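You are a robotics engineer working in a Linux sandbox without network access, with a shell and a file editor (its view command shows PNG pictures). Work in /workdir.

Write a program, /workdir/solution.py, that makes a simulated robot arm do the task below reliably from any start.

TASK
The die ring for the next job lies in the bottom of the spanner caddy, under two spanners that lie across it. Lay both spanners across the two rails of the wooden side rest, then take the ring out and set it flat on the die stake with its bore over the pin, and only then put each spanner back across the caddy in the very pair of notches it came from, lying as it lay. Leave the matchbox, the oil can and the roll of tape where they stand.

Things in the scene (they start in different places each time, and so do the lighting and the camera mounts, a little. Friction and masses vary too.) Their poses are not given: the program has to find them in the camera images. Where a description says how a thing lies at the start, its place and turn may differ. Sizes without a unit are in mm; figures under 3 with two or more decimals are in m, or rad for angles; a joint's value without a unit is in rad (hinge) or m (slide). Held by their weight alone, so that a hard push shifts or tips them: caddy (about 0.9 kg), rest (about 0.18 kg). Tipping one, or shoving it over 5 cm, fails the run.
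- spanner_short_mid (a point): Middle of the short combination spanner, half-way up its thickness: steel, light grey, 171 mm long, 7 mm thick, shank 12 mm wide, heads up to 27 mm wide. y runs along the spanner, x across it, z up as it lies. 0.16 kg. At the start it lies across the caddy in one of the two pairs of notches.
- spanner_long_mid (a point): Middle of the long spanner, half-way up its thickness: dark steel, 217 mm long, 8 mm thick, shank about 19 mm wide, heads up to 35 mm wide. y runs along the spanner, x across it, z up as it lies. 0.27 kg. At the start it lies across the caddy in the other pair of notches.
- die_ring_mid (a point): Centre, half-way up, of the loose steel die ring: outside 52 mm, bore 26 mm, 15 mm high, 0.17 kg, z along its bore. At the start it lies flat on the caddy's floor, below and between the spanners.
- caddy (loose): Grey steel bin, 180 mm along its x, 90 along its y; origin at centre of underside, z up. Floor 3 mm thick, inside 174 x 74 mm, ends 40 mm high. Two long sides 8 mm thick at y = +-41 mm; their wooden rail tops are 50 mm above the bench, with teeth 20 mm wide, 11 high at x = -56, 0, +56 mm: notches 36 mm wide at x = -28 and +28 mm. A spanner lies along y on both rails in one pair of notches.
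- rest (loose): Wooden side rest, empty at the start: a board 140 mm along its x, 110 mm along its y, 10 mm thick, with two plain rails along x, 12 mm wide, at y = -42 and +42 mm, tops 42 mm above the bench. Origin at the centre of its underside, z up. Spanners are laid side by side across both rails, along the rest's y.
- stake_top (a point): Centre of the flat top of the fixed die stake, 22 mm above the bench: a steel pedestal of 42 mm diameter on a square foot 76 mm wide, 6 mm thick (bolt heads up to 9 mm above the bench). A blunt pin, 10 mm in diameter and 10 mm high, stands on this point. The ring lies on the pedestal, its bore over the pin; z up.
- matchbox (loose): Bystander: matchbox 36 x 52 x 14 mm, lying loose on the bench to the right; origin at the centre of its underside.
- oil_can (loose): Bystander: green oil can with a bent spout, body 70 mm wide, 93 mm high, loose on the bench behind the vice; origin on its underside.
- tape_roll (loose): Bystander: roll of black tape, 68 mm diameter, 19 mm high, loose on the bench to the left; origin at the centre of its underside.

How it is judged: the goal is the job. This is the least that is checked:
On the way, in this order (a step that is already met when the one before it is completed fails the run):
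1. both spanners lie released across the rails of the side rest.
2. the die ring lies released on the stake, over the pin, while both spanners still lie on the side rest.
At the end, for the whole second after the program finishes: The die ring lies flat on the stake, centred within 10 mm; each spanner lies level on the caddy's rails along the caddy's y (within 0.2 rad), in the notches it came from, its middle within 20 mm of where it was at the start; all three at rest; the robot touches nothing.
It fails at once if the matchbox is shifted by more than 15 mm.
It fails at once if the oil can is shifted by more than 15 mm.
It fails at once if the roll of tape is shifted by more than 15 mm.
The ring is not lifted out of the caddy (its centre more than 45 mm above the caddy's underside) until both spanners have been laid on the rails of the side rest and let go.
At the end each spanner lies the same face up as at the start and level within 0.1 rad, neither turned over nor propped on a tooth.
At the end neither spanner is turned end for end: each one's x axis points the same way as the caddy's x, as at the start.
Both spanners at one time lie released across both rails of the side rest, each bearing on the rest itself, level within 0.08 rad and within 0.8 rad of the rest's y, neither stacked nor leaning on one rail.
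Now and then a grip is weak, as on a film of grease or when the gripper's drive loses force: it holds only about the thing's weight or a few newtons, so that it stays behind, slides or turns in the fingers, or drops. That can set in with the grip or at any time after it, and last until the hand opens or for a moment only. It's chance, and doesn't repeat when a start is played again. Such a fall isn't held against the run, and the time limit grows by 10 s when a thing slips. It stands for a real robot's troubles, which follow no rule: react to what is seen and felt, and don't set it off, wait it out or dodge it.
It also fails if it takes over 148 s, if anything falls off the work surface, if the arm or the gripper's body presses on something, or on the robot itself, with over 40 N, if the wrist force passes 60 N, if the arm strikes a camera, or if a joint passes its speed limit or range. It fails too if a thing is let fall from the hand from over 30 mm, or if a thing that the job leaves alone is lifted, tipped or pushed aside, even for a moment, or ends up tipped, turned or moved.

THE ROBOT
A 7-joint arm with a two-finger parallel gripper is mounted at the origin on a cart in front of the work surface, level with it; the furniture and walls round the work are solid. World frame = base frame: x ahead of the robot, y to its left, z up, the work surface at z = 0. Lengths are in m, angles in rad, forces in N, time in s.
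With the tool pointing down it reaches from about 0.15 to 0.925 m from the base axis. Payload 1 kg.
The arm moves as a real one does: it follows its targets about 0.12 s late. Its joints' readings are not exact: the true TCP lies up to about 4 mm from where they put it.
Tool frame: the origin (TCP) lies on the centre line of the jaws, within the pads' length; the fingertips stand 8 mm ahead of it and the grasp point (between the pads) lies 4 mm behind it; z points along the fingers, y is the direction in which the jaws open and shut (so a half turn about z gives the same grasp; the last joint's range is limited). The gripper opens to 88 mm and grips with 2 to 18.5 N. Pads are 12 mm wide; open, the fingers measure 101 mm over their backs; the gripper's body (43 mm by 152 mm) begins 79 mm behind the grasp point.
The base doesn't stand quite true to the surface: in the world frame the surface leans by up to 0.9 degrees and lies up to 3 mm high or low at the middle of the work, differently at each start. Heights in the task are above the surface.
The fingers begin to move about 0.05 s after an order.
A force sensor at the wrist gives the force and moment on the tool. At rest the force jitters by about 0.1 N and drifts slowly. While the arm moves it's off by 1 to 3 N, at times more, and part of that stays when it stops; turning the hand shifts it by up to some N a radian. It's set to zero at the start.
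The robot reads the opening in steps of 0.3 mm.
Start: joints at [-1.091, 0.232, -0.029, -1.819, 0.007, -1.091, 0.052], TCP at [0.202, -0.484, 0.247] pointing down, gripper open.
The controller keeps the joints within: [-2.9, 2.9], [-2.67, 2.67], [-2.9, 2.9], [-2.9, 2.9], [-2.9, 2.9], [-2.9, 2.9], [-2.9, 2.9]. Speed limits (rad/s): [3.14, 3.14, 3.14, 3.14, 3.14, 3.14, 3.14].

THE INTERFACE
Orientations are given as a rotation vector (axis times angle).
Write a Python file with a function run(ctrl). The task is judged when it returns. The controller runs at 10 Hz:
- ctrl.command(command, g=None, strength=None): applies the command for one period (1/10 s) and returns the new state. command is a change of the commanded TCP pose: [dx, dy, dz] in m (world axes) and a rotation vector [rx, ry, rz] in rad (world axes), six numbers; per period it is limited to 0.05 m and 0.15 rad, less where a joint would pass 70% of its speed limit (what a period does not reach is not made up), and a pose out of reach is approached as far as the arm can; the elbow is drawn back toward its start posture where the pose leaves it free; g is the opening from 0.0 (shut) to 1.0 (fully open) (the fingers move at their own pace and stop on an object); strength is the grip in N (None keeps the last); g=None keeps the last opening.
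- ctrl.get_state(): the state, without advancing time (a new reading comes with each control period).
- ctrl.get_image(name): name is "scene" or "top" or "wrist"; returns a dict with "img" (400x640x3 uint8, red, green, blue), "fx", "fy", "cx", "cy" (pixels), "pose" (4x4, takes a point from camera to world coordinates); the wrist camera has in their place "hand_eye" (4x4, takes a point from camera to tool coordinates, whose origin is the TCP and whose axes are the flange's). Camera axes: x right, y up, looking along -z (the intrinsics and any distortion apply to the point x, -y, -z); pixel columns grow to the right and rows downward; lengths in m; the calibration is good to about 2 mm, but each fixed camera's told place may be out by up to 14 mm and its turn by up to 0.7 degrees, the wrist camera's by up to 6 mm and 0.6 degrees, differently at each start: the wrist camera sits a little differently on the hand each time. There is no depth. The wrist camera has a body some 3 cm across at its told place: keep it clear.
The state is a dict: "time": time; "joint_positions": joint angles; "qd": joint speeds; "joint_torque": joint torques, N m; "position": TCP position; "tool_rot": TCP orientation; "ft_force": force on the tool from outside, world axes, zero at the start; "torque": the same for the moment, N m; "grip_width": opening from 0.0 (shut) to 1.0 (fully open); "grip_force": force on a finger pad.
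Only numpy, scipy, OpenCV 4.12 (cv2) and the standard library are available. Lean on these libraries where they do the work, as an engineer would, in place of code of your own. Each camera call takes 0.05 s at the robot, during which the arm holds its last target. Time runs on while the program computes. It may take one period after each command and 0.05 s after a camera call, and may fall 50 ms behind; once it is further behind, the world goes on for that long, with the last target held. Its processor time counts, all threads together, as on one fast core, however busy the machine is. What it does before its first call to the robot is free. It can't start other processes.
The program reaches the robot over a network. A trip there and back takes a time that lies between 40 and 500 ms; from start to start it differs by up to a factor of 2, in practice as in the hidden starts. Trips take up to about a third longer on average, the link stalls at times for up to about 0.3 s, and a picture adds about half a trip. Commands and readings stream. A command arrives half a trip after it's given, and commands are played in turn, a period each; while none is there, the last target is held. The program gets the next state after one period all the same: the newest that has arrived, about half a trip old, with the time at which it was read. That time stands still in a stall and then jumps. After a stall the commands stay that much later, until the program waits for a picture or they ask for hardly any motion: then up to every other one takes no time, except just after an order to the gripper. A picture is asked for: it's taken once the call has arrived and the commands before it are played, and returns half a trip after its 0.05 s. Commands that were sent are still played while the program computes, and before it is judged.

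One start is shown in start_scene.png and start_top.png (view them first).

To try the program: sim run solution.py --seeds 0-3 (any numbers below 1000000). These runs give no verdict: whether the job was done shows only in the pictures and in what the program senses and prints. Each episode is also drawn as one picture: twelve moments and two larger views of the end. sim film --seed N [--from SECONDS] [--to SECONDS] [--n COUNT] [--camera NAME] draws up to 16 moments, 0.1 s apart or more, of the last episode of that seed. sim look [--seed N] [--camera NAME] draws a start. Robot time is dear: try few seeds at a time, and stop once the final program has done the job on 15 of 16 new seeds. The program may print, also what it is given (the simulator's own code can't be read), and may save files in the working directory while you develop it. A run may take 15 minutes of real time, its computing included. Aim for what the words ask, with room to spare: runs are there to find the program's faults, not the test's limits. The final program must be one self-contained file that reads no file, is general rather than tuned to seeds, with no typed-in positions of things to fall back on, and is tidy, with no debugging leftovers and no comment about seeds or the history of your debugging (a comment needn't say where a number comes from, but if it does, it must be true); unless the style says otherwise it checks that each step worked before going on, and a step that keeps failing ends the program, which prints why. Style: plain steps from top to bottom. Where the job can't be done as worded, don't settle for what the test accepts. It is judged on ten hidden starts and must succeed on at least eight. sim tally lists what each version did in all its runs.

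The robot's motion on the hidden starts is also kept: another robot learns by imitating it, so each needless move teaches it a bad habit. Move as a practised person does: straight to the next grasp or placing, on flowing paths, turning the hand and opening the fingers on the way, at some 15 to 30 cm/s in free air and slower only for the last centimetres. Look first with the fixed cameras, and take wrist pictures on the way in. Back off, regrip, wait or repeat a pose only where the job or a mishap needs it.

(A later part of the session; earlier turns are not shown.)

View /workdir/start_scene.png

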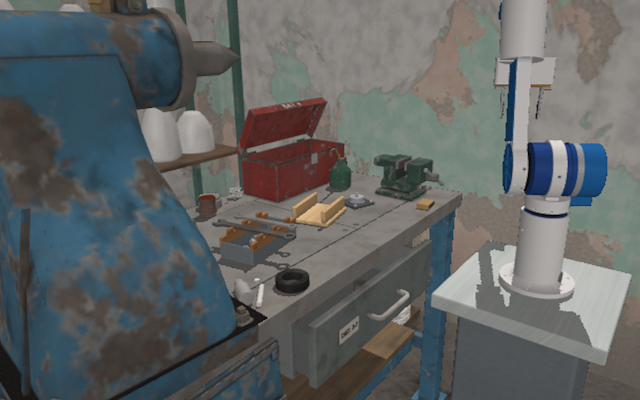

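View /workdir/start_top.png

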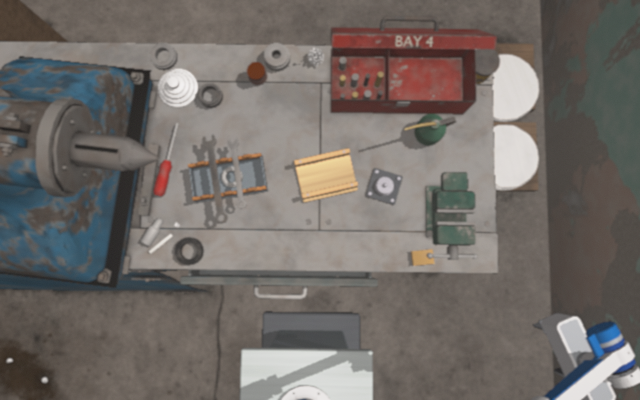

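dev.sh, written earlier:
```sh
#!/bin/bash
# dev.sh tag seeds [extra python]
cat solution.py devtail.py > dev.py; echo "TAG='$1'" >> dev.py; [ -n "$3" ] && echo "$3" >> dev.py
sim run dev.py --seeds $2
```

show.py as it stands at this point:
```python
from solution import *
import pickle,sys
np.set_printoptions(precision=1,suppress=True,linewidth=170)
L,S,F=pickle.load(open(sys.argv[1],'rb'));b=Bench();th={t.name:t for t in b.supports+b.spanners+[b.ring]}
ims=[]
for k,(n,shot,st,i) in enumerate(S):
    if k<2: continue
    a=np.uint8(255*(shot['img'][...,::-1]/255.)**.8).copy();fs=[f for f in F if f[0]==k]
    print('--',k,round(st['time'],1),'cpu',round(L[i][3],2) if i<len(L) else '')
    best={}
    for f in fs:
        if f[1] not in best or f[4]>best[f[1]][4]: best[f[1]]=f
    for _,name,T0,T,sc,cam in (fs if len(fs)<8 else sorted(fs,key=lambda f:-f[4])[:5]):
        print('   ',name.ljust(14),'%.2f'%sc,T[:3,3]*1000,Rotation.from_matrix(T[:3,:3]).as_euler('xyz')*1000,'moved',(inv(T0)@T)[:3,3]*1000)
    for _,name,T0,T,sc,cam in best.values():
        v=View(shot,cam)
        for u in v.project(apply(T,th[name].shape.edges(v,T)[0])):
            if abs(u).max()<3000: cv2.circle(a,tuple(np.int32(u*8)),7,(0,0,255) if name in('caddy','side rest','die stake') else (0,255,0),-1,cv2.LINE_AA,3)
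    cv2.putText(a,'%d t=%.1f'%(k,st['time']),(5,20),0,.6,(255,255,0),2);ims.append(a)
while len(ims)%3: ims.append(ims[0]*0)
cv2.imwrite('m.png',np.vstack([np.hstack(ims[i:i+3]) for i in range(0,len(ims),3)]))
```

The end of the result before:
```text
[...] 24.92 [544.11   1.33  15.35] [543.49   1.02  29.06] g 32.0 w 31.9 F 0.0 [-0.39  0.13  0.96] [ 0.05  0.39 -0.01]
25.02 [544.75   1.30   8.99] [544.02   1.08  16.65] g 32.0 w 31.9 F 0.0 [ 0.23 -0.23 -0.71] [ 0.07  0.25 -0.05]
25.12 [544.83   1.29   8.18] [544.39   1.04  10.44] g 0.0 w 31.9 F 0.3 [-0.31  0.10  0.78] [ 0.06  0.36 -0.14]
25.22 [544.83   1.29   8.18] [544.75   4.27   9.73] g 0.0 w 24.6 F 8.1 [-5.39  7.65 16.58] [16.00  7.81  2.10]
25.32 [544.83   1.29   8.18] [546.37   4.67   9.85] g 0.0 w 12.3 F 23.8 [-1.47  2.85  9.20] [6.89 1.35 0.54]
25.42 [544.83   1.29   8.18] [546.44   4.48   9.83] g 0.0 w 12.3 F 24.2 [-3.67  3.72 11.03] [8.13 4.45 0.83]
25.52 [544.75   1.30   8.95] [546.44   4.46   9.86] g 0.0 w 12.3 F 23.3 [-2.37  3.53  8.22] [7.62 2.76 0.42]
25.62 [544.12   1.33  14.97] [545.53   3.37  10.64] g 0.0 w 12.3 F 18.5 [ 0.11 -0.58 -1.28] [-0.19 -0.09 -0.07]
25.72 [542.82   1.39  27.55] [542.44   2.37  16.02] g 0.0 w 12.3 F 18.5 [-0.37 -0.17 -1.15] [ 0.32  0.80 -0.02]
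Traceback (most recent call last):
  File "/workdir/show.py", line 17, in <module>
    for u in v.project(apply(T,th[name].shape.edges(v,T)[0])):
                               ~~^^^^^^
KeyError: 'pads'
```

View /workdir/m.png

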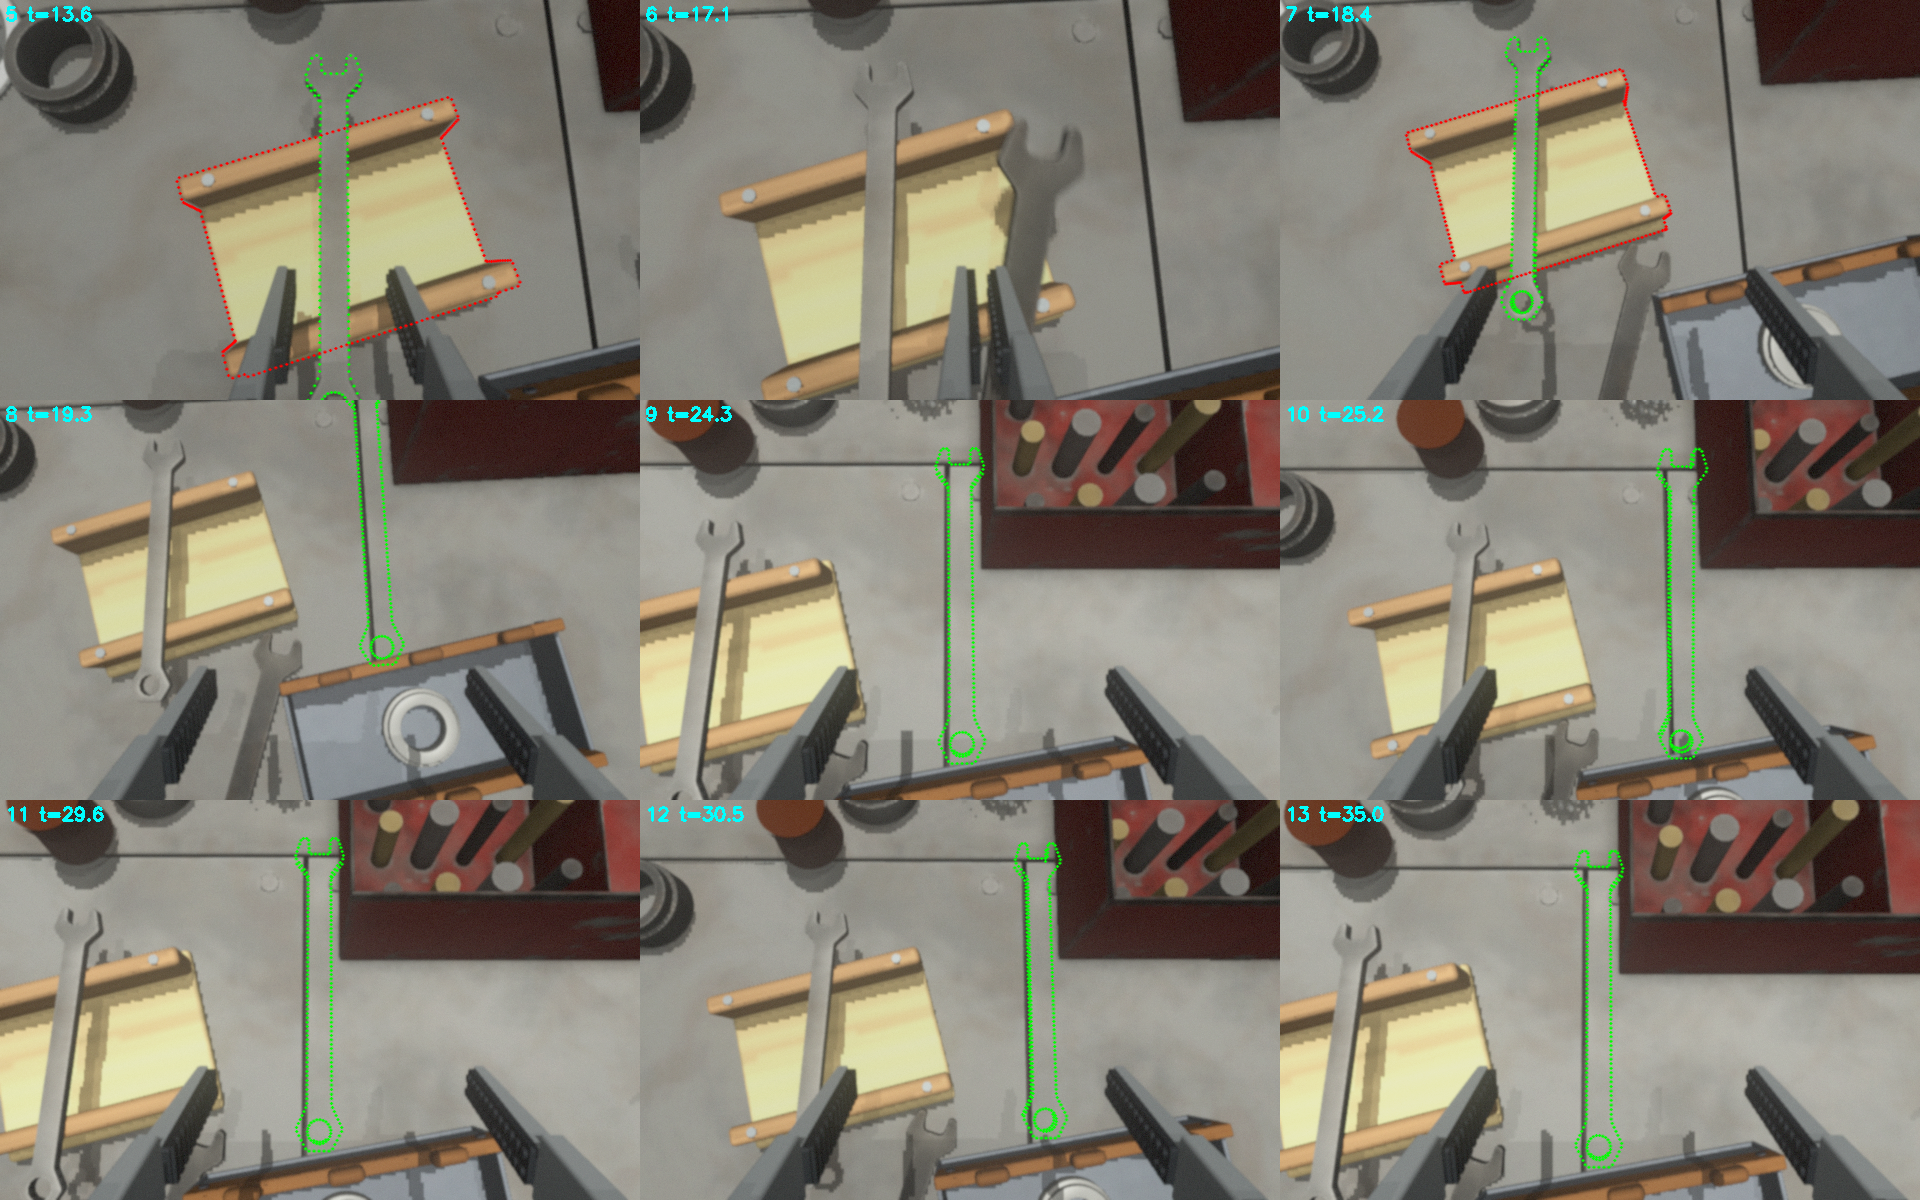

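```bash
cd /workdir; sed -i "s/for f in fs:\$/for f in [f for f in fs if f[1]!='pads']:/" show.py; ./dev.sh f 9,14,26 '
def INJECT(s,g,st):
    k={1:7,3:15,5:12,7:12,9:14}.get(s.n)
    if k and k<=s.since<k+2: return ((_ARM.held.width if _ARM.held else .02)+.005)/.088,st
    return g,st'; wc solution.py; awk 'length>120' solution.py
```

```bash
cd /workdir; sed -n '1,60p;395,900p' solution.py
```

```text
seed 9: ran (100.66 s, 10.9 s of it while the program computed)
  peaks (forces smoothed over 0.04 s; joint_speed as a share of its limit): {'wrist_N': 29.44, 'joint_speed': 0.44}
  printed:
    5.7 s: the short spanner slipped out of the fingers
    16.2 s: the long spanner slipped out of the fingers
    the long spanner seems to have shifted in the fingers; feeling for the side rest
    29.0 s: both spanners lie on the rest
    33.4 s: the die ring slipped out of the fingers
    43.5 s: the ring lies on the stake
    47.2 s: the long spanner slipped out of the fingers
    the long spanner seems to have shifted in the fingers; feeling for the caddy
    the caddy does not show well; going by where it was seen before
    the long spanner touched down early
    69.7 s: the short spanner slipped out of the fingers
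    75.8 s: the hand met something
    the caddy does not show well; going by where it was seen before
    the short spanner touched down early
    the caddy does not show well; going by where it was seen before
    the caddy does not show well; going by where it was seen before
    the caddy does not show well; going by where it was seen before
    99.2 s: both spanners are back in their notches
      die ring: 2.1 mm from its place
      long spanner: 2.7 mm from its place
      short spanner: 0.6 mm from its place
    /workdir/d/r_f_917_176.pkl
seed 14: ran (43.48 s, 2.68 s of it while the program computed)
  peaks (forces smoothed over 0.04 s; joint_speed as a share of its limit): {'wrist_N': 44.18, 'joint_speed': 0.35}
  printed:
    5.5 s: the long spanner slipped out of the fingers
    16.2 s: the short spanner slipped out of the fingers
    26.2 s: both spanners lie on the rest
    30.7 s: the die ring slipped out of the fingers
    35.7 s: the hand met something
    38.8 s: the hand met something
    41.8 s: the hand met something
    stopped: the die ring is not on the die stake after 4 searches
    /workdir/d/r_f_641_143.pkl
seed 26: ran (57.77 s, 7.53 s of it while the program computed)
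  peaks (forces smoothed over 0.04 s; joint_speed as a share of its limit): {'wrist_N': 4.7, 'joint_speed': 0.48}
  printed:
    5.8 s: the long spanner slipped out of the fingers
    18.3 s: the short spanner slipped out of the fingers
    26.8 s: both spanners lie on the rest
    31.2 s: the die ring slipped out of the fingers
    41.4 s: the ring lies on the stake
    44.7 s: the short spanner slipped out of the fingers
    stopped: the short spanner is nowhere to be seen
    /workdir/d/r_f_735_397.pkl
seed 9 drawn, picture: /workdir/pics/film_20_9.png
seed 14 drawn, picture: /workdir/pics/film_20_14.png
seed 26 drawn, picture: /workdir/pics/film_20_26.png
3 run
  942  6095 45824 solution.py
```

```text
"""Spanners from the caddy to the side rest, die ring onto the stake, spanners back.

The top camera gives the layout. The wrist camera, calibrated on the finger pads, fits models
of the things to its pictures on the way in, and checks each placing on the way out.
Poses are 4x4 matrices, lengths are in m unless multiplied by MM.
"""
import copy
import itertools
from collections import Counter

import cv2
import numpy as np
from numpy.linalg import inv, norm
from scipy import ndimage
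from scipy.optimize import linprog
from scipy.spatial.transform import Rotation

MM = 1e-3
PERIOD = 0.1
FULL_OPENING = 88 * MM
GRIP_FORCE = 18.5
FAST, NEAR, SLOW = 0.26, 0.14, 0.05     # m/s: in free air, close to things, for the last centimetre
TURN_SPEED = 0.9                        # rad/s
CREEP = 0.012                           # m/s, when feeling for a support
CARRY_HEIGHT = 84 * MM                  # of a carried thing's underside above the bench
LEAN, RING_LEAN = 0.42, 0.2             # rad; a leaning hand keeps the wrist low and away from the lathe
WRIST_LENGTH = 0.27                     # from the TCP back to the wrist joint
HEADROOM = 0.47, 0.14, 0.375            # the lathe overhangs the bench: no wrist beyond all of this x, y and z
BUMP_FORCE, TOUCH_FORCE = 10.0, 6.0     # N: that stop a move, and that stop a setting down
SLACK = 20 * MM                         # by how much the open fingers are wider than the part
LIKELY, SURE = 0.4, 0.56                # scores of a model's fit to a picture
WIDE = 42 * MM                          # how far a wide search for the caddy, rest or stake goes
LYING = 3 * MM, 3 * MM, 0.5 * MM, 0.005, 0.002, 0.03    # doubts in the pose of a part on a known support
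TRIES = 4


class Failure(Exception):
    """The job cannot go on."""


class Mishap(Exception):
    """A step went wrong and may be tried again."""


class Bump(Mishap):
    """The hand has met something."""


# ---------------------------------------------------------------- geometry

def pose(xyz=(0, 0, 0), rotvec=(0, 0, 0)):
    T = np.eye(4)
    T[:3, :3] = cv2.Rodrigues(np.array(rotvec, float))[0]
    T[:3, 3] = xyz
    return T


def shifted(T, xyz):
    """T moved along the world's axes."""
    return pose(xyz) @ T
                              interpolation=cv2.INTER_AREA)
        _, score, _, at = cv2.minMaxLoc(cv2.matchTemplate(plan, template, cv2.TM_CCOEFF_NORMED))
        found.append((score, yaw, *(np.subtract(centre[:2], half) + (np.array(at) + n) * step)))
    return max(found)


# ---------------------------------------------------------------- the arm

class Arm:
    def __init__(self, ctrl):
        self.ctrl = ctrl
        self.state = ctrl.get_state()
        self.target = self.measured()
        self.opening = FULL_OPENING
        self.hand_eye = None
        self.held = None            # the part in the fingers
        self.in_hand = None         # its pose in the tool frame

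    def measured(self):
        return pose(self.state['position'], self.state['tool_rot'])

    def width(self):
        return self.state['grip_width'] * FULL_OPENING

    def step(self, T):
        change = np.r_[T[:3, 3] - self.target[:3, 3], turn_between(self.target, T)]
        self.state = self.ctrl.command(change, g=self.opening / FULL_OPENING, strength=GRIP_FORCE)
        self.target = T

    def wait(self, periods):
        for _ in range(periods):
            self.step(self.target)

    def check_hold(self):
        part = self.held
        if part and self.width() < part.width - 6 * MM:
            self.held, lost_at = None, self.measured() @ self.in_hand
            if norm(lost_at[:2, 3] - part.pose[:2, 3]) > 30 * MM:       # otherwise it has stayed behind
                part.pose = lost_at
            raise Mishap(f'the {part.name} slipped out of the fingers')

    def glide(self, *legs, opening=None, limit=BUMP_FORCE):
        """Run through legs (pose, speed), each starting while the one before is still slowing down.
        Brakes and raises Mishap if the held part is lost or the hand meets something."""
        start, plan, first, last = self.target, [], 0, self.target
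        for T, speed in legs:
            shift, turn = T[:3, 3] - last[:3, 3], turn_between(last, T)
            n = max(round(max(norm(shift) / speed, norm(turn) / TURN_SPEED) / PERIOD) + 3, 4)
            t = np.arange(n) + 0.5
            pace = np.sin(np.pi / 2 * np.minimum(np.minimum(t, n - t) / min(3.5, n / 2), 1)) ** 2
            plan.append((first, np.r_[0, np.cumsum(pace)] / pace.sum(), shift, turn))
            first, last = first + n - 3, T

        def at(k):
            T = start.copy()
            for begin, progress, shift, turn in plan:
                s = np.interp(k - begin, np.arange(len(progress)), progress)
                T[:3, 3] += s * shift
                T[:3, :3] = pose(rotvec=s * turn)[:3, :3] @ T[:3, :3]
            return T

        if opening is not None:
            self.opening = opening
        force = self.state['ft_force']
        for k in range(1, first + 4):
            self.step(at(k))
            try:
                self.check_hold()
            except Mishap:
                for ahead in (0.65, 1.0, 1.1):
                    self.step(at(k + ahead))
                raise
            if norm(self.state['ft_force'] - force) > limit and norm(self.state['ft_force']) > limit / 2:
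                self.glide((shifted(self.measured(), (0, 0, 1 * MM)), NEAR), limit=np.inf)
                raise Bump('the hand met something')

    def close_on(self, part):
        """Shut the fingers on the part. False if they reach it but do not press."""
        self.opening, touching = 0, set()
        for _ in range(25):
            self.wait(1)
            if self.width() < part.width - 6 * MM:
                break
            if self.width() < part.width + 4 * MM:
                if self.state['grip_force'] > GRIP_FORCE / 2:
                    jaws = self.measured() @ inv(grip(0))
                    self.held, self.in_hand = part, inv(grip(0)) @ centred_by_jaws(inv(jaws) @ part.pose)
                    return True
                touching.add(self.state['time'])
                if len(touching) > 2:
                    return False
        raise Mishap(f'the fingers missed the {part.name}')

    def let_go(self, opening):
        self.held, self.opening = None, opening
        self.wait(3)

    def calibrate_camera(self):
        """Correct the wrist camera's told place by where the finger pads show in its picture."""
        shot = self.ctrl.get_image('wrist')
        views, shape = [View(shot, shot['hand_eye'])], Silhouette('dark', pads(FULL_OPENING))
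        T = search(views, shape, np.eye(4), dict(x=span(9 * MM, MM), y=span(9 * MM, MM), z=span(8 * MM, 2 * MM)))
        T, score = refine(views, shape, T, [5 * MM] * 3 + [0.003] * 3)
        if score < 0.5:
            raise Failure('the finger pads do not show in the wrist picture')
        self.hand_eye = inv(T) @ shot['hand_eye']

    def look(self):
        """A wrist picture, without the part that the gripper covers."""
        self.wait(2)
        shot = self.ctrl.get_image('wrist')
        self.state = self.ctrl.get_state()
        self.check_hold()
        return View(shot, self.measured() @ self.hand_eye).without(self.measured(), gripper(self.width()))


# ---------------------------------------------------------------- the bench and what is on it

class Bench:
    CENTRE, HALF = np.array([0.58, 0.0]), np.array([0.32, 0.44])     # the region within reach that is searched
    MAP_STEP = 4 * MM

    def __init__(self):
        self.caddy, self.rest, self.stake, self.ring = make_caddy(), make_rest(), make_stake(), make_ring()
        self.spanners = [make_spanner('long spanner', 217, 18, 8), make_spanner('short spanner', 171, 12, 7)]
        self.supports = [self.caddy, self.rest, self.stake]
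        self.top_error = np.zeros(3)
        self.to_tall = self.to_green = None

    def level(self):
        return self.caddy.pose[2, 3]

    def level_near(self, T):
        """The bench's height at T, from the heights of the things that stand on it."""
        places = np.array([t.pose[:3, 3] for t in self.supports])
        return np.average(places[:, 2], weights=(norm(places[:, :2] - T[:2, 3], axis=1) + 0.02) ** -2)

    def squared(self, part):
        """The part's pose, levelled. The ring is round, so it counts as turned like the caddy."""
        return pose(part.pose[:3, 3], (0, 0, yaw_of(self.caddy.pose if part is self.ring else part.pose)))

    def others(self, part):
        return [t for t in self.supports + self.spanners + [self.ring] if t is not part and t.pose is not None]

    def survey(self, shot):
        """Find the caddy, the rest and the stake in the top picture, and map the tall things round them."""
        view = View(shot, shot['pose'])
        bench_colour = np.median(view.plan(view.rgb, (*self.CENTRE, 0), self.HALF, 0.01), axis=(0, 1))
        rgb = view.rgb * np.float32(bench_colour.mean() / bench_colour)
        wood, light = np.clip(woodiness(rgb), -0.03, 0.2), np.log(rgb.mean(2) + 10)

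        def rails(x, y):
            return (abs(x) < 90) & (abs(abs(y) - 41) < 5)

        def board(x, y):
            return (abs(x) < 70) & (abs(y) < 55)

        def foot(x, y):
            bolts = np.hypot(abs(x) - 29, abs(y) - 29) < 5
            return 1.8 * (np.hypot(x, y) < 21) + 1.5 * bolts - ((abs(x) < 38) & (abs(y) < 38))

        y_away = span(np.pi / 2, 0.1) - np.pi / 2
        for thing, image, pattern, size, z, yaws in ((self.caddy, wood, rails, 0.1, 0.053, y_away),
                                                     (self.rest, wood, board, 0.096, 0.025, y_away),
                                                     (self.stake, light, foot, 0.052, 0.012, span(0.75, 0.15))):
            _, yaw, x, y = match(view, image, pattern, size, (*self.CENTRE, z), self.HALF, 4 * MM, yaws)
            score, yaw, x, y = match(view, image, pattern, size, (x, y, z), [size + 0.01] * 2, 2 * MM,
                                     yaw + span(0.09, 0.03))
            if score < 0.45:
                raise Failure(f'the {thing.name} does not show in the top picture')
            thing.pose = pose((x, y, 0), (0, 0, yaw))

        # The toolbox and the pot are red or brown; the vice and the oil can are green.
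        r, g, b = cv2.split(view.plan(rgb, (*self.CENTRE, 0), self.HALF, self.MAP_STEP))
        total = r + g + b + 30
        red = (r - g > 0.05 * total) & (g - b < 0.7 * (r - g))
        green = (g - r > 0.03 * total) & (g - b > 0.008 * total)
        x, y = np.meshgrid(*(c + span(h, self.MAP_STEP) for c, h in zip(self.CENTRE, self.HALF)))
        open_bench = gap(np.dstack([x, y, 0 * x]), [self.caddy, self.rest]) > 15 * MM

        def distance_to(mask):
            mask = cv2.morphologyEx(np.uint8(mask & open_bench), cv2.MORPH_CLOSE, np.ones((5, 5), np.uint8))
            mask = cv2.morphologyEx(mask, cv2.MORPH_OPEN, np.ones((5, 5), np.uint8))
            return ndimage.distance_transform_edt(mask == 0) * self.MAP_STEP

        self.to_green = distance_to(green)
        self.to_tall = np.minimum(distance_to(red), self.to_green)

    def distance(self, distances, points):
        """Read one of the distance maps below the points."""
        at = ((points - self.top_error)[..., :2] - self.CENTRE + self.HALF) / self.MAP_STEP
        return ndimage.map_coordinates(distances, [at[..., 1], at[..., 0]], order=1, mode='nearest')

    def see_support(self, view, thing, doubt=12 * MM):
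        """Fit the caddy, the rest or the stake near where it is thought to be. True if it shows there."""
        if thing is self.stake:
            stages = [dict(x=span(doubt, MM), y=span(doubt, MM)), dict(yaw=span(0.1, 0.02))]
        else:
            stages = [dict(y=span(doubt, 1.2 * MM), yaw=span(0.06, 0.02)), dict(x=span(doubt, MM)),
                      dict(y=span(MM, 0.5 * MM), yaw=span(0.014, 0.007))]
        # The height shows only in the thing's apparent size, so each height gets a search of its own.
        poses = np.array([search([view], thing.shape, levelled(thing.pose, thing.pose[2, 3] + z), *stages)
                          for z in span(9 * MM, 3 * MM)])
        T, score = refine([view], thing.shape, poses[scores([view], thing.shape, poses).argmax()],
                          [5 * MM, 5 * MM, 5 * MM, 0.006, 0.006, 0.05])
        if score < 0.5 and doubt < WIDE:
            return self.see_support(view, thing, WIDE)
        if score > LIKELY:
            thing.pose = T
        return score > LIKELY

    def fit_lying(self, view, part, T, doubt=10 * MM):
        """Fit a part that is thought to lie level near T. Returns its pose and score."""
        if part is self.ring:
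            stages = [dict(x=span(doubt, MM), y=span(min(doubt, 14 * MM), MM))]
        else:
            stages = [dict(x=span(doubt, 0.8 * MM), yaw=span(0.12, 0.012)), dict(y=span(30 * MM, MM))]
        return refine([view], part.shape, search([view], part.shape, T, *stages), LYING)

    def see_layout(self, view):
        """From the first wrist picture: the caddy, the top camera's error, and which spanner lies where."""
        rough = self.caddy.pose
        if not self.see_support(view, self.caddy, WIDE):
            raise Failure('the caddy does not show in the wrist picture')
        self.top_error = self.caddy.pose[:3, 3] - rough[:3, 3]
        for thing in (self.rest, self.stake):
            thing.pose = shifted(thing.pose, self.top_error)
        choices = [[self.fit_lying(view, s, self.caddy.pose @ pose((x, 0, 50 * MM + s.thickness / 2)))
                    for s, x in zip(self.spanners, (notch, -notch))] for notch in (-28 * MM, 28 * MM)]
        for spanner, (T, score) in zip(self.spanners, max(choices, key=lambda c: c[0][1] + c[1][1])):
            if score < LIKELY:
                raise Failure(f'the {spanner.name} does not show in the caddy')
            spanner.pose = T
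        self.ring.pose, self.ring.doubtful = self.caddy.pose @ pose((0, 0, 10.5 * MM)), True

    def see_part(self, view, part, T):
        """Look for a part at T or near it. True if it shows there."""
        T, score = self.fit_lying(view, part, T, 24 * MM if part is self.ring else 10 * MM)
        return part.seen(T, score > SURE)

    def settled(self, part, T):
        """The pose near T in which the part rests on the bench or on the things under it."""
        feet = apply(T, np.c_[part.feet, np.full(len(part.feet), -part.thickness / 2)])
        heights = np.full(len(feet), self.level_near(T))
        for thing in self.others(part):
            local = apply(inv(thing.pose), feet)
            for b in thing.solids:
                low, high = b.min(0), b.max(0)
                over = ((local > low) & (local < high))[:, :2].all(1) & (local[:, 2] > high[2] - 12 * MM)
                heights[over] = np.maximum(heights[over], thing.pose[2, 3] + high[2])
        roll = 1 if part is self.ring else 0
        z, a, b = linprog([1, 0, 0], -np.c_[np.ones(len(feet)), part.feet], -heights,
                          bounds=[(None, None), (-roll, roll), (-1, 1)]).x
        return levelled(T, z + part.thickness / 2) @ pose(rotvec=np.arcsin([b, -a, 0]))

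    def see_fallen(self, views, part, near):
        """Search widely for a part that fell near the given pose: on the bench, on something, or leaning."""
        for other in self.spanners:
            if other is not part and not other.doubtful:
                views = [view.without(other.pose, other.solids) for view in views]
        T = levelled(near, self.level() + part.thickness / 2)
        if part is self.ring:
            poses = grid(T, x=span(0.15, 2 * MM), y=span(0.12, 2 * MM), z=np.array([1, 12, 24, 50]) * MM)
            edges = part.faces[1].points[::2], part.faces[1].directions[::2]
            stages = [dict(x=span(3 * MM, MM), y=span(3 * MM, MM), z=span(9 * MM, 3 * MM))]
        else:
            poses = grid(T, x=span(0.14, 1.3 * MM), z=np.array([0, 14, 28, 42, 54]) * MM, yaw=span(0.9, 0.025))
            shank = np.flatnonzero(abs(part.shape.points[:, 1]) < 60 * MM)[::3]
            edges = part.shape.points[shank], part.shape.directions[shank]
            stages = [dict(y=span(0.07, 2.5 * MM), z=span(8 * MM, 4 * MM), pitch=span(0.48, 0.08)),
                      dict(x=span(2.1 * MM, 0.7 * MM), z=span(6 * MM, 3 * MM), yaw=span(0.02, 0.01)),
                      dict(y=span(6 * MM, MM), z=span(6 * MM, 2 * MM), pitch=span(0.06, 0.03))]
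        nudge = [dict(x=span(2.4 * MM, 0.6 * MM), y=span(5 * MM, MM), yaw=span(0.02, 0.01))]
        rough, found = scores(views, part.shape, poses, edges), []
        for _ in range(10):
            guess = poses[rough.argmax()]
            apart = norm(poses[:, :3, 3] - guess[:3, 3], axis=1) + 0.08 * norm(poses[:, :3, 0] - guess[:3, 0], axis=1)
            rough[apart < 8 * MM] = -1
            for face in part.faces:
                T, score = refine(views, face, search(views, face, guess, *stages),
                                  [3 * MM, 3 * MM, 4 * MM, 0.05, 0.05, 0.03])
                found.append((score - 0.1, T, face))       # a pose in which it is known to rest is worth more
                T, score = refine(views, face, search(views, face, self.settled(part, T), *nudge), LYING)
                found.append((score, T, face))
        _, T, face = max(found, key=lambda f: f[0])
        if part.seen(T, scores(views, face, T[None])[0] > SURE):
            part.shape, part.fallen = face, True
        return not part.doubtful

    def plan_slots(self, left, right):
        """Poses on the rest for two spanners, the first towards its -x, with room round spanners and hand."""
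        line = np.outer(np.linspace(-1, 1, 15), (0, 1, 0))
        body = np.array(list(itertools.product((-21.5, 21.5), np.linspace(-76, 76, 7), [-83]))) * MM

        def crowding(spanner, slot):
            T = self.rest.pose @ slot
            axis = apply(T, line * (spanner.solids[1][:, 1].max() - 10 * MM))
            others = [self.caddy] + [s for s in self.spanners if s is not spanner]
            room = [(self.distance(self.to_tall, axis), 38 * MM), (gap(axis, others), 35 * MM),
                    (norm(axis[:, :2] - self.stake.pose[:2, 3], axis=1), 75 * MM),
                    (self.distance(self.to_green, apply(T @ grip(spanner.lean), body)), 60 * MM)]
            tips = apply(slot, [(x * MM, -6 * MM, 0) for x in (-25, 25)] + [(x * MM, 12 * MM, 0) for x in (-25, 25)])
            if abs(tips[:, 1]).max() > 33 * MM:        # the fingers would come too near a rail
                return np.inf
            return (sum(max(wanted - have.min(), 0) ** 2 for have, wanted in room)
                    + 0.05 * slot[0, 3] ** 2 + 0.1 * slot[1, 3] ** 2 + 0.002 * abs(T[1, 3]))

        plans = []
        for middle, yaw in itertools.product(span(24 * MM, 8 * MM), span(0.3, 0.15)):
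            if abs(middle) + 48 * MM * abs(yaw) > 31 * MM:
                continue
            plan = []
            for spanner, x in ((left, middle - 23 * MM), (right, middle + 23 * MM)):
                slots = grid(pose((x, 0, 42 * MM + spanner.thickness / 2), (0, 0, yaw)), y=span(24 * MM, 8 * MM))
                plan.append(min(((crowding(spanner, s), s) for s in slots), key=lambda c: c[0]))
            plans.append((plan[0][0] + plan[1][0] + 5e-4 * yaw ** 2, plan[0][1], plan[1][1]))
        return dict(zip((left, right), min(plans, key=lambda p: p[0])[1:]))

    def plan_grasp(self, part):
        """The hand's pose and opening: at the middle and as deep as the things round the part allow."""
        T, floor = self.squared(part), self.level_near(part.pose)
        if part is self.ring:
            turns = {a: T @ pose(rotvec=(0, 0, a)) for a in span(1.5, 0.25)}
            ways = [((5 * abs(a) + 30 * abs(turned[:3, 0] @ part.pose[:3, 2])) * MM, turned, part.lean)
                    for a, turned in turns.items()]
        else:
            lean = 0.1 if part.pose[2, 3] - floor < 20 * MM else part.lean      # low down, only the tips can grip
            ways = [(abs(y) * 0.5, shifted(T, y * part.pose[:3, 1]), lean) for y in span(24 * MM, 4 * MM)]
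        grasps = []
        for (cost, T, lean), slack in itertools.product(sorted(ways, key=lambda w: w[0]), (SLACK, SLACK / 2)):
            if grasps and min(g[0] for g in grasps) <= cost:
                break
            opening = part.width + slack
            swept = np.linspace(part.width / 2, opening / 2 + 6.5 * MM, 6)
            finger = np.array(list(itertools.product(
                (-6 * MM, 0, 6 * MM), np.r_[-swept, swept], np.array([8, 2, -8, -20, -32, -44]) * MM)))
            depths = np.arange(6, -8.1, -0.5) * MM
            hands = grid(T @ grip(lean), z=depths)
            points = np.stack([apply(hand, finger) for hand in hands])
            room = np.minimum(gap(points, self.others(part)), points[..., 2] - floor + 1.5 * MM).min(1)
            costs = cost + (depths[0] - depths) + 0.2 * (SLACK - slack) + 20 * np.maximum(2.5 * MM - room, 0)
            grasps.append((costs.min(), hands[costs.argmin()], opening))
        return min(grasps, key=lambda g: g[0])[1:]

    def plan_carry(self, part, in_hand, start, end):
        """Legs from start to end, bowed towards the robot as far as it takes to pass the tall things."""
        corners = apply(in_hand, np.vstack(part.solids))

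        def room(*hands):
            points = np.stack([apply(hand, corners) for hand in hands])
            path = np.concatenate([np.linspace(a, b, 20) for a, b in zip(points, points[1:])])
            return self.distance(self.to_tall, path).min()

        wanted = min(25 * MM, room(start, start) - 3 * MM, room(end, end) - 3 * MM)
        if room(start, end) >= wanted:
            return [(end, FAST)]
        middle = pose((start[:3, 3] + end[:3, 3]) / 2, turn_between(start, end) / 2) @ pose(
            rotvec=Rotation.from_matrix(start[:3, :3]).as_rotvec())
        vias = [shifted(middle, (-bow, 0, 0)) for bow in np.arange(15, 121, 15) * MM]
        return [(max(vias, key=lambda via: min(room(start, via, end), wanted)), FAST), (end, FAST)]


# ---------------------------------------------------------------- steps

def drawn_back(hand, height):
    """The hand drawn back along its fingers until the TCP is at the given height."""
    return hand @ pose((0, 0, (height - hand[2, 3]) / hand[2, 2]))


def viewpoint(arm, bench, T, height, lean=LEAN):
    """A pose at the given height from which the wrist camera has the place T in the middle of its picture."""
    hand = levelled(T, bench.level() + height) @ grip(lean)
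    camera = hand @ arm.hand_eye
    aimed_at = apply(camera, (0, 0, (min(T[2, 3], bench.level() + 50 * MM) - camera[2, 3]) / camera[2, 2]))
    hand = shifted(hand, (*(T[:2, 3] - aimed_at[:2]), 0))
    wrist = apply(hand, (0, 0, -WRIST_LENGTH))
    if wrist[0] > HEADROOM[0] and wrist[2] > HEADROOM[2]:
        hand = shifted(hand, (0, min(HEADROOM[1] - wrist[1], 0), 0))
    return hand


def rise(arm, bench):
    """The leg that brings the fingers clear of everything, if they are not clear already."""
    clear = bench.level() + CARRY_HEIGHT
    return [(drawn_back(arm.target, clear), NEAR)] if arm.target[2, 3] < clear - 10 * MM else []


def find(arm, bench, part):
    """Look for a part where it was last known to be and, failing that, in the places round about."""
    T = bench.squared(part)
    lying = T[2, 3] < bench.level() + 65 * MM
    if lying and part is bench.ring:
        above, opening = viewpoint(arm, bench, T, 0.095, RING_LEAN), part.width + SLACK
    else:
        above, opening = viewpoint(arm, bench, T, 0.15), FULL_OPENING
    arm.glide(*rise(arm, bench), (above, FAST), opening=opening)
    view = arm.look()
    for thing in bench.others(part):
        if norm(thing.pose[:2, 3] - part.pose[:2, 3]) < 0.1:
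            if thing in bench.supports:
                bench.see_support(view, thing)
            elif thing in bench.spanners:
                bench.see_part(view, thing, thing.pose)
    if lying and bench.see_part(view, part, T):
        return
    inwards = -np.sign(T[1, 3])
    for dx, dy in ((0, 0.06), (-0.11, 0), (0, 0.18), (0.1, 0), (0, -0.15)):
        xy = np.clip(T[:2, 3] + (dx, inwards * dy), bench.CENTRE - 0.6 * bench.HALF, bench.CENTRE + 0.6 * bench.HALF)
        spot = pose((*xy, bench.level()), (0, 0, yaw_of(T)))
        arm.glide((viewpoint(arm, bench, spot, 0.17), FAST), opening=FULL_OPENING)
        if bench.see_fallen([view, arm.look()], part, spot):
            return
    raise Failure(f'the {part.name} is nowhere to be seen')


def pick(arm, bench, part):
    hand, opening = bench.plan_grasp(part)
    part.doubtful = True
    above = drawn_back(hand, bench.level() + CARRY_HEIGHT)
    arm.glide(*rise(arm, bench), (above, FAST), (hand, SLOW if part.fallen else NEAR), opening=opening)
    for _ in range(2):
        if arm.close_on(part):
            return
        print(f'the grip on the {part.name} feels weak')
        arm.let_go(opening)
        arm.wait(3)
    raise Mishap(f'no firm grip on the {part.name}')


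def sits_well(arm, view, part):
    """Whether the held part shows where it was gripped, and has not slid down or turned in the fingers."""
    T = arm.measured() @ arm.in_hand
    stays = search([view], part.shape, T, dict(x=span(2 * MM, MM), y=span(3 * MM, 0.5 * MM)))
    slips = search([view], part.shape, stays, dict(y=span(3 * MM, MM), z=np.arange(-16, 1, 2) * MM),
                   dict(z=span(2 * MM, MM), pitch=span(0.2, 0.025)))
    stays, slips = scores([view], part.shape, np.array([stays, slips]))
    return stays > max(SURE, slips - 0.1)


def put(arm, bench, part, support, place):
    """Carry the held part to its place on the support and set it down. Returns a picture from the way out."""
    def hand_at_place():
        T = support.pose @ place
        if part is bench.ring:      # it is round, so the hand need not turn
            T = pose(T[:3, 3], (0, 0, yaw_of(arm.target @ arm.in_hand)))
        return T @ inv(arm.in_hand)

    held = arm.target @ arm.in_hand
    hand = levelled(held, held[2, 3]) @ inv(arm.in_hand)
    height = hand[2, 3] + max(bench.level() + CARRY_HEIGHT + part.thickness / 2 - held[2, 3], 0)
    lifted, above = drawn_back(hand, height), drawn_back(hand_at_place(), height)
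    if part is bench.ring:          # a little short, so that the ring leaves the stake in view
        above = shifted(above, -15 * MM * held[:3, 1])
    arm.glide((lifted, NEAR), *bench.plan_carry(part, arm.in_hand, lifted, above))

    view = arm.look()
    speed = SLOW
    if not sits_well(arm, view, part):
        print(f'the {part.name} seems to have shifted in the fingers; feeling for the {support.name}')
        speed = CREEP
    view = view.without(arm.measured() @ arm.in_hand, part.solids)
    if not bench.see_support(view, support):
        print(f'the {support.name} does not show well; going by where it was seen before')
    hand = shifted(hand_at_place(), (0, 0, -0.5 * MM))
    try:
        arm.glide((shifted(hand, (0, 0, 16 * MM)), NEAR), (hand, speed), limit=TOUCH_FORCE)
        arm.wait(1)
    except Bump:
        print(f'the {part.name} touched down early')
    arm.let_go(part.width + SLACK)
    part.pose, part.fallen = support.pose @ place, False
    arm.glide((drawn_back(arm.target, bench.level() + CARRY_HEIGHT + 10 * MM), NEAR))
    return arm.look()


def lies_at(bench, part, support, place):
    """Whether the part was last seen lying level at its place on the support."""
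    error = inv(support.pose @ place) @ part.pose
    if part.doubtful or abs(error[2, 3]) > 4 * MM or norm(error[2, :2]) > 0.05:
        return False
    if part is bench.ring:
        return norm(error[:2, 3]) < 6 * MM
    return abs(error[0, 3]) < 6 * MM and abs(error[1, 3]) < 10 * MM and abs(yaw_of(error)) < 0.08


def arrange(arm, bench, goals):
    """Work through the goals (part, support, place) in order until each part is seen lying at its place."""
    tries = Counter()
    while waiting := [goal for goal in goals if not lies_at(bench, *goal)]:
        part, support, place = next((goal for goal in waiting if goal[0] is arm.held), waiting[0])
        try:
            if part.doubtful and not arm.held:
                tries[part] += 1
                if tries[part] > TRIES:
                    raise Failure(f'the {part.name} is not on the {support.name} after {TRIES} searches')
                find(arm, bench, part)
                continue
            tries[part, support] += 1
            if tries[part, support] > TRIES:
                raise Failure(f'the {part.name} is not on the {support.name} after {TRIES} tries')
            if not arm.held:
                pick(arm, bench, part)
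            view = put(arm, bench, part, support, place)
            bench.see_support(view, support)
            for goal in goals:
                if goal[1] is support and (goal[0] is part or not any(goal is g for g in waiting)):
```

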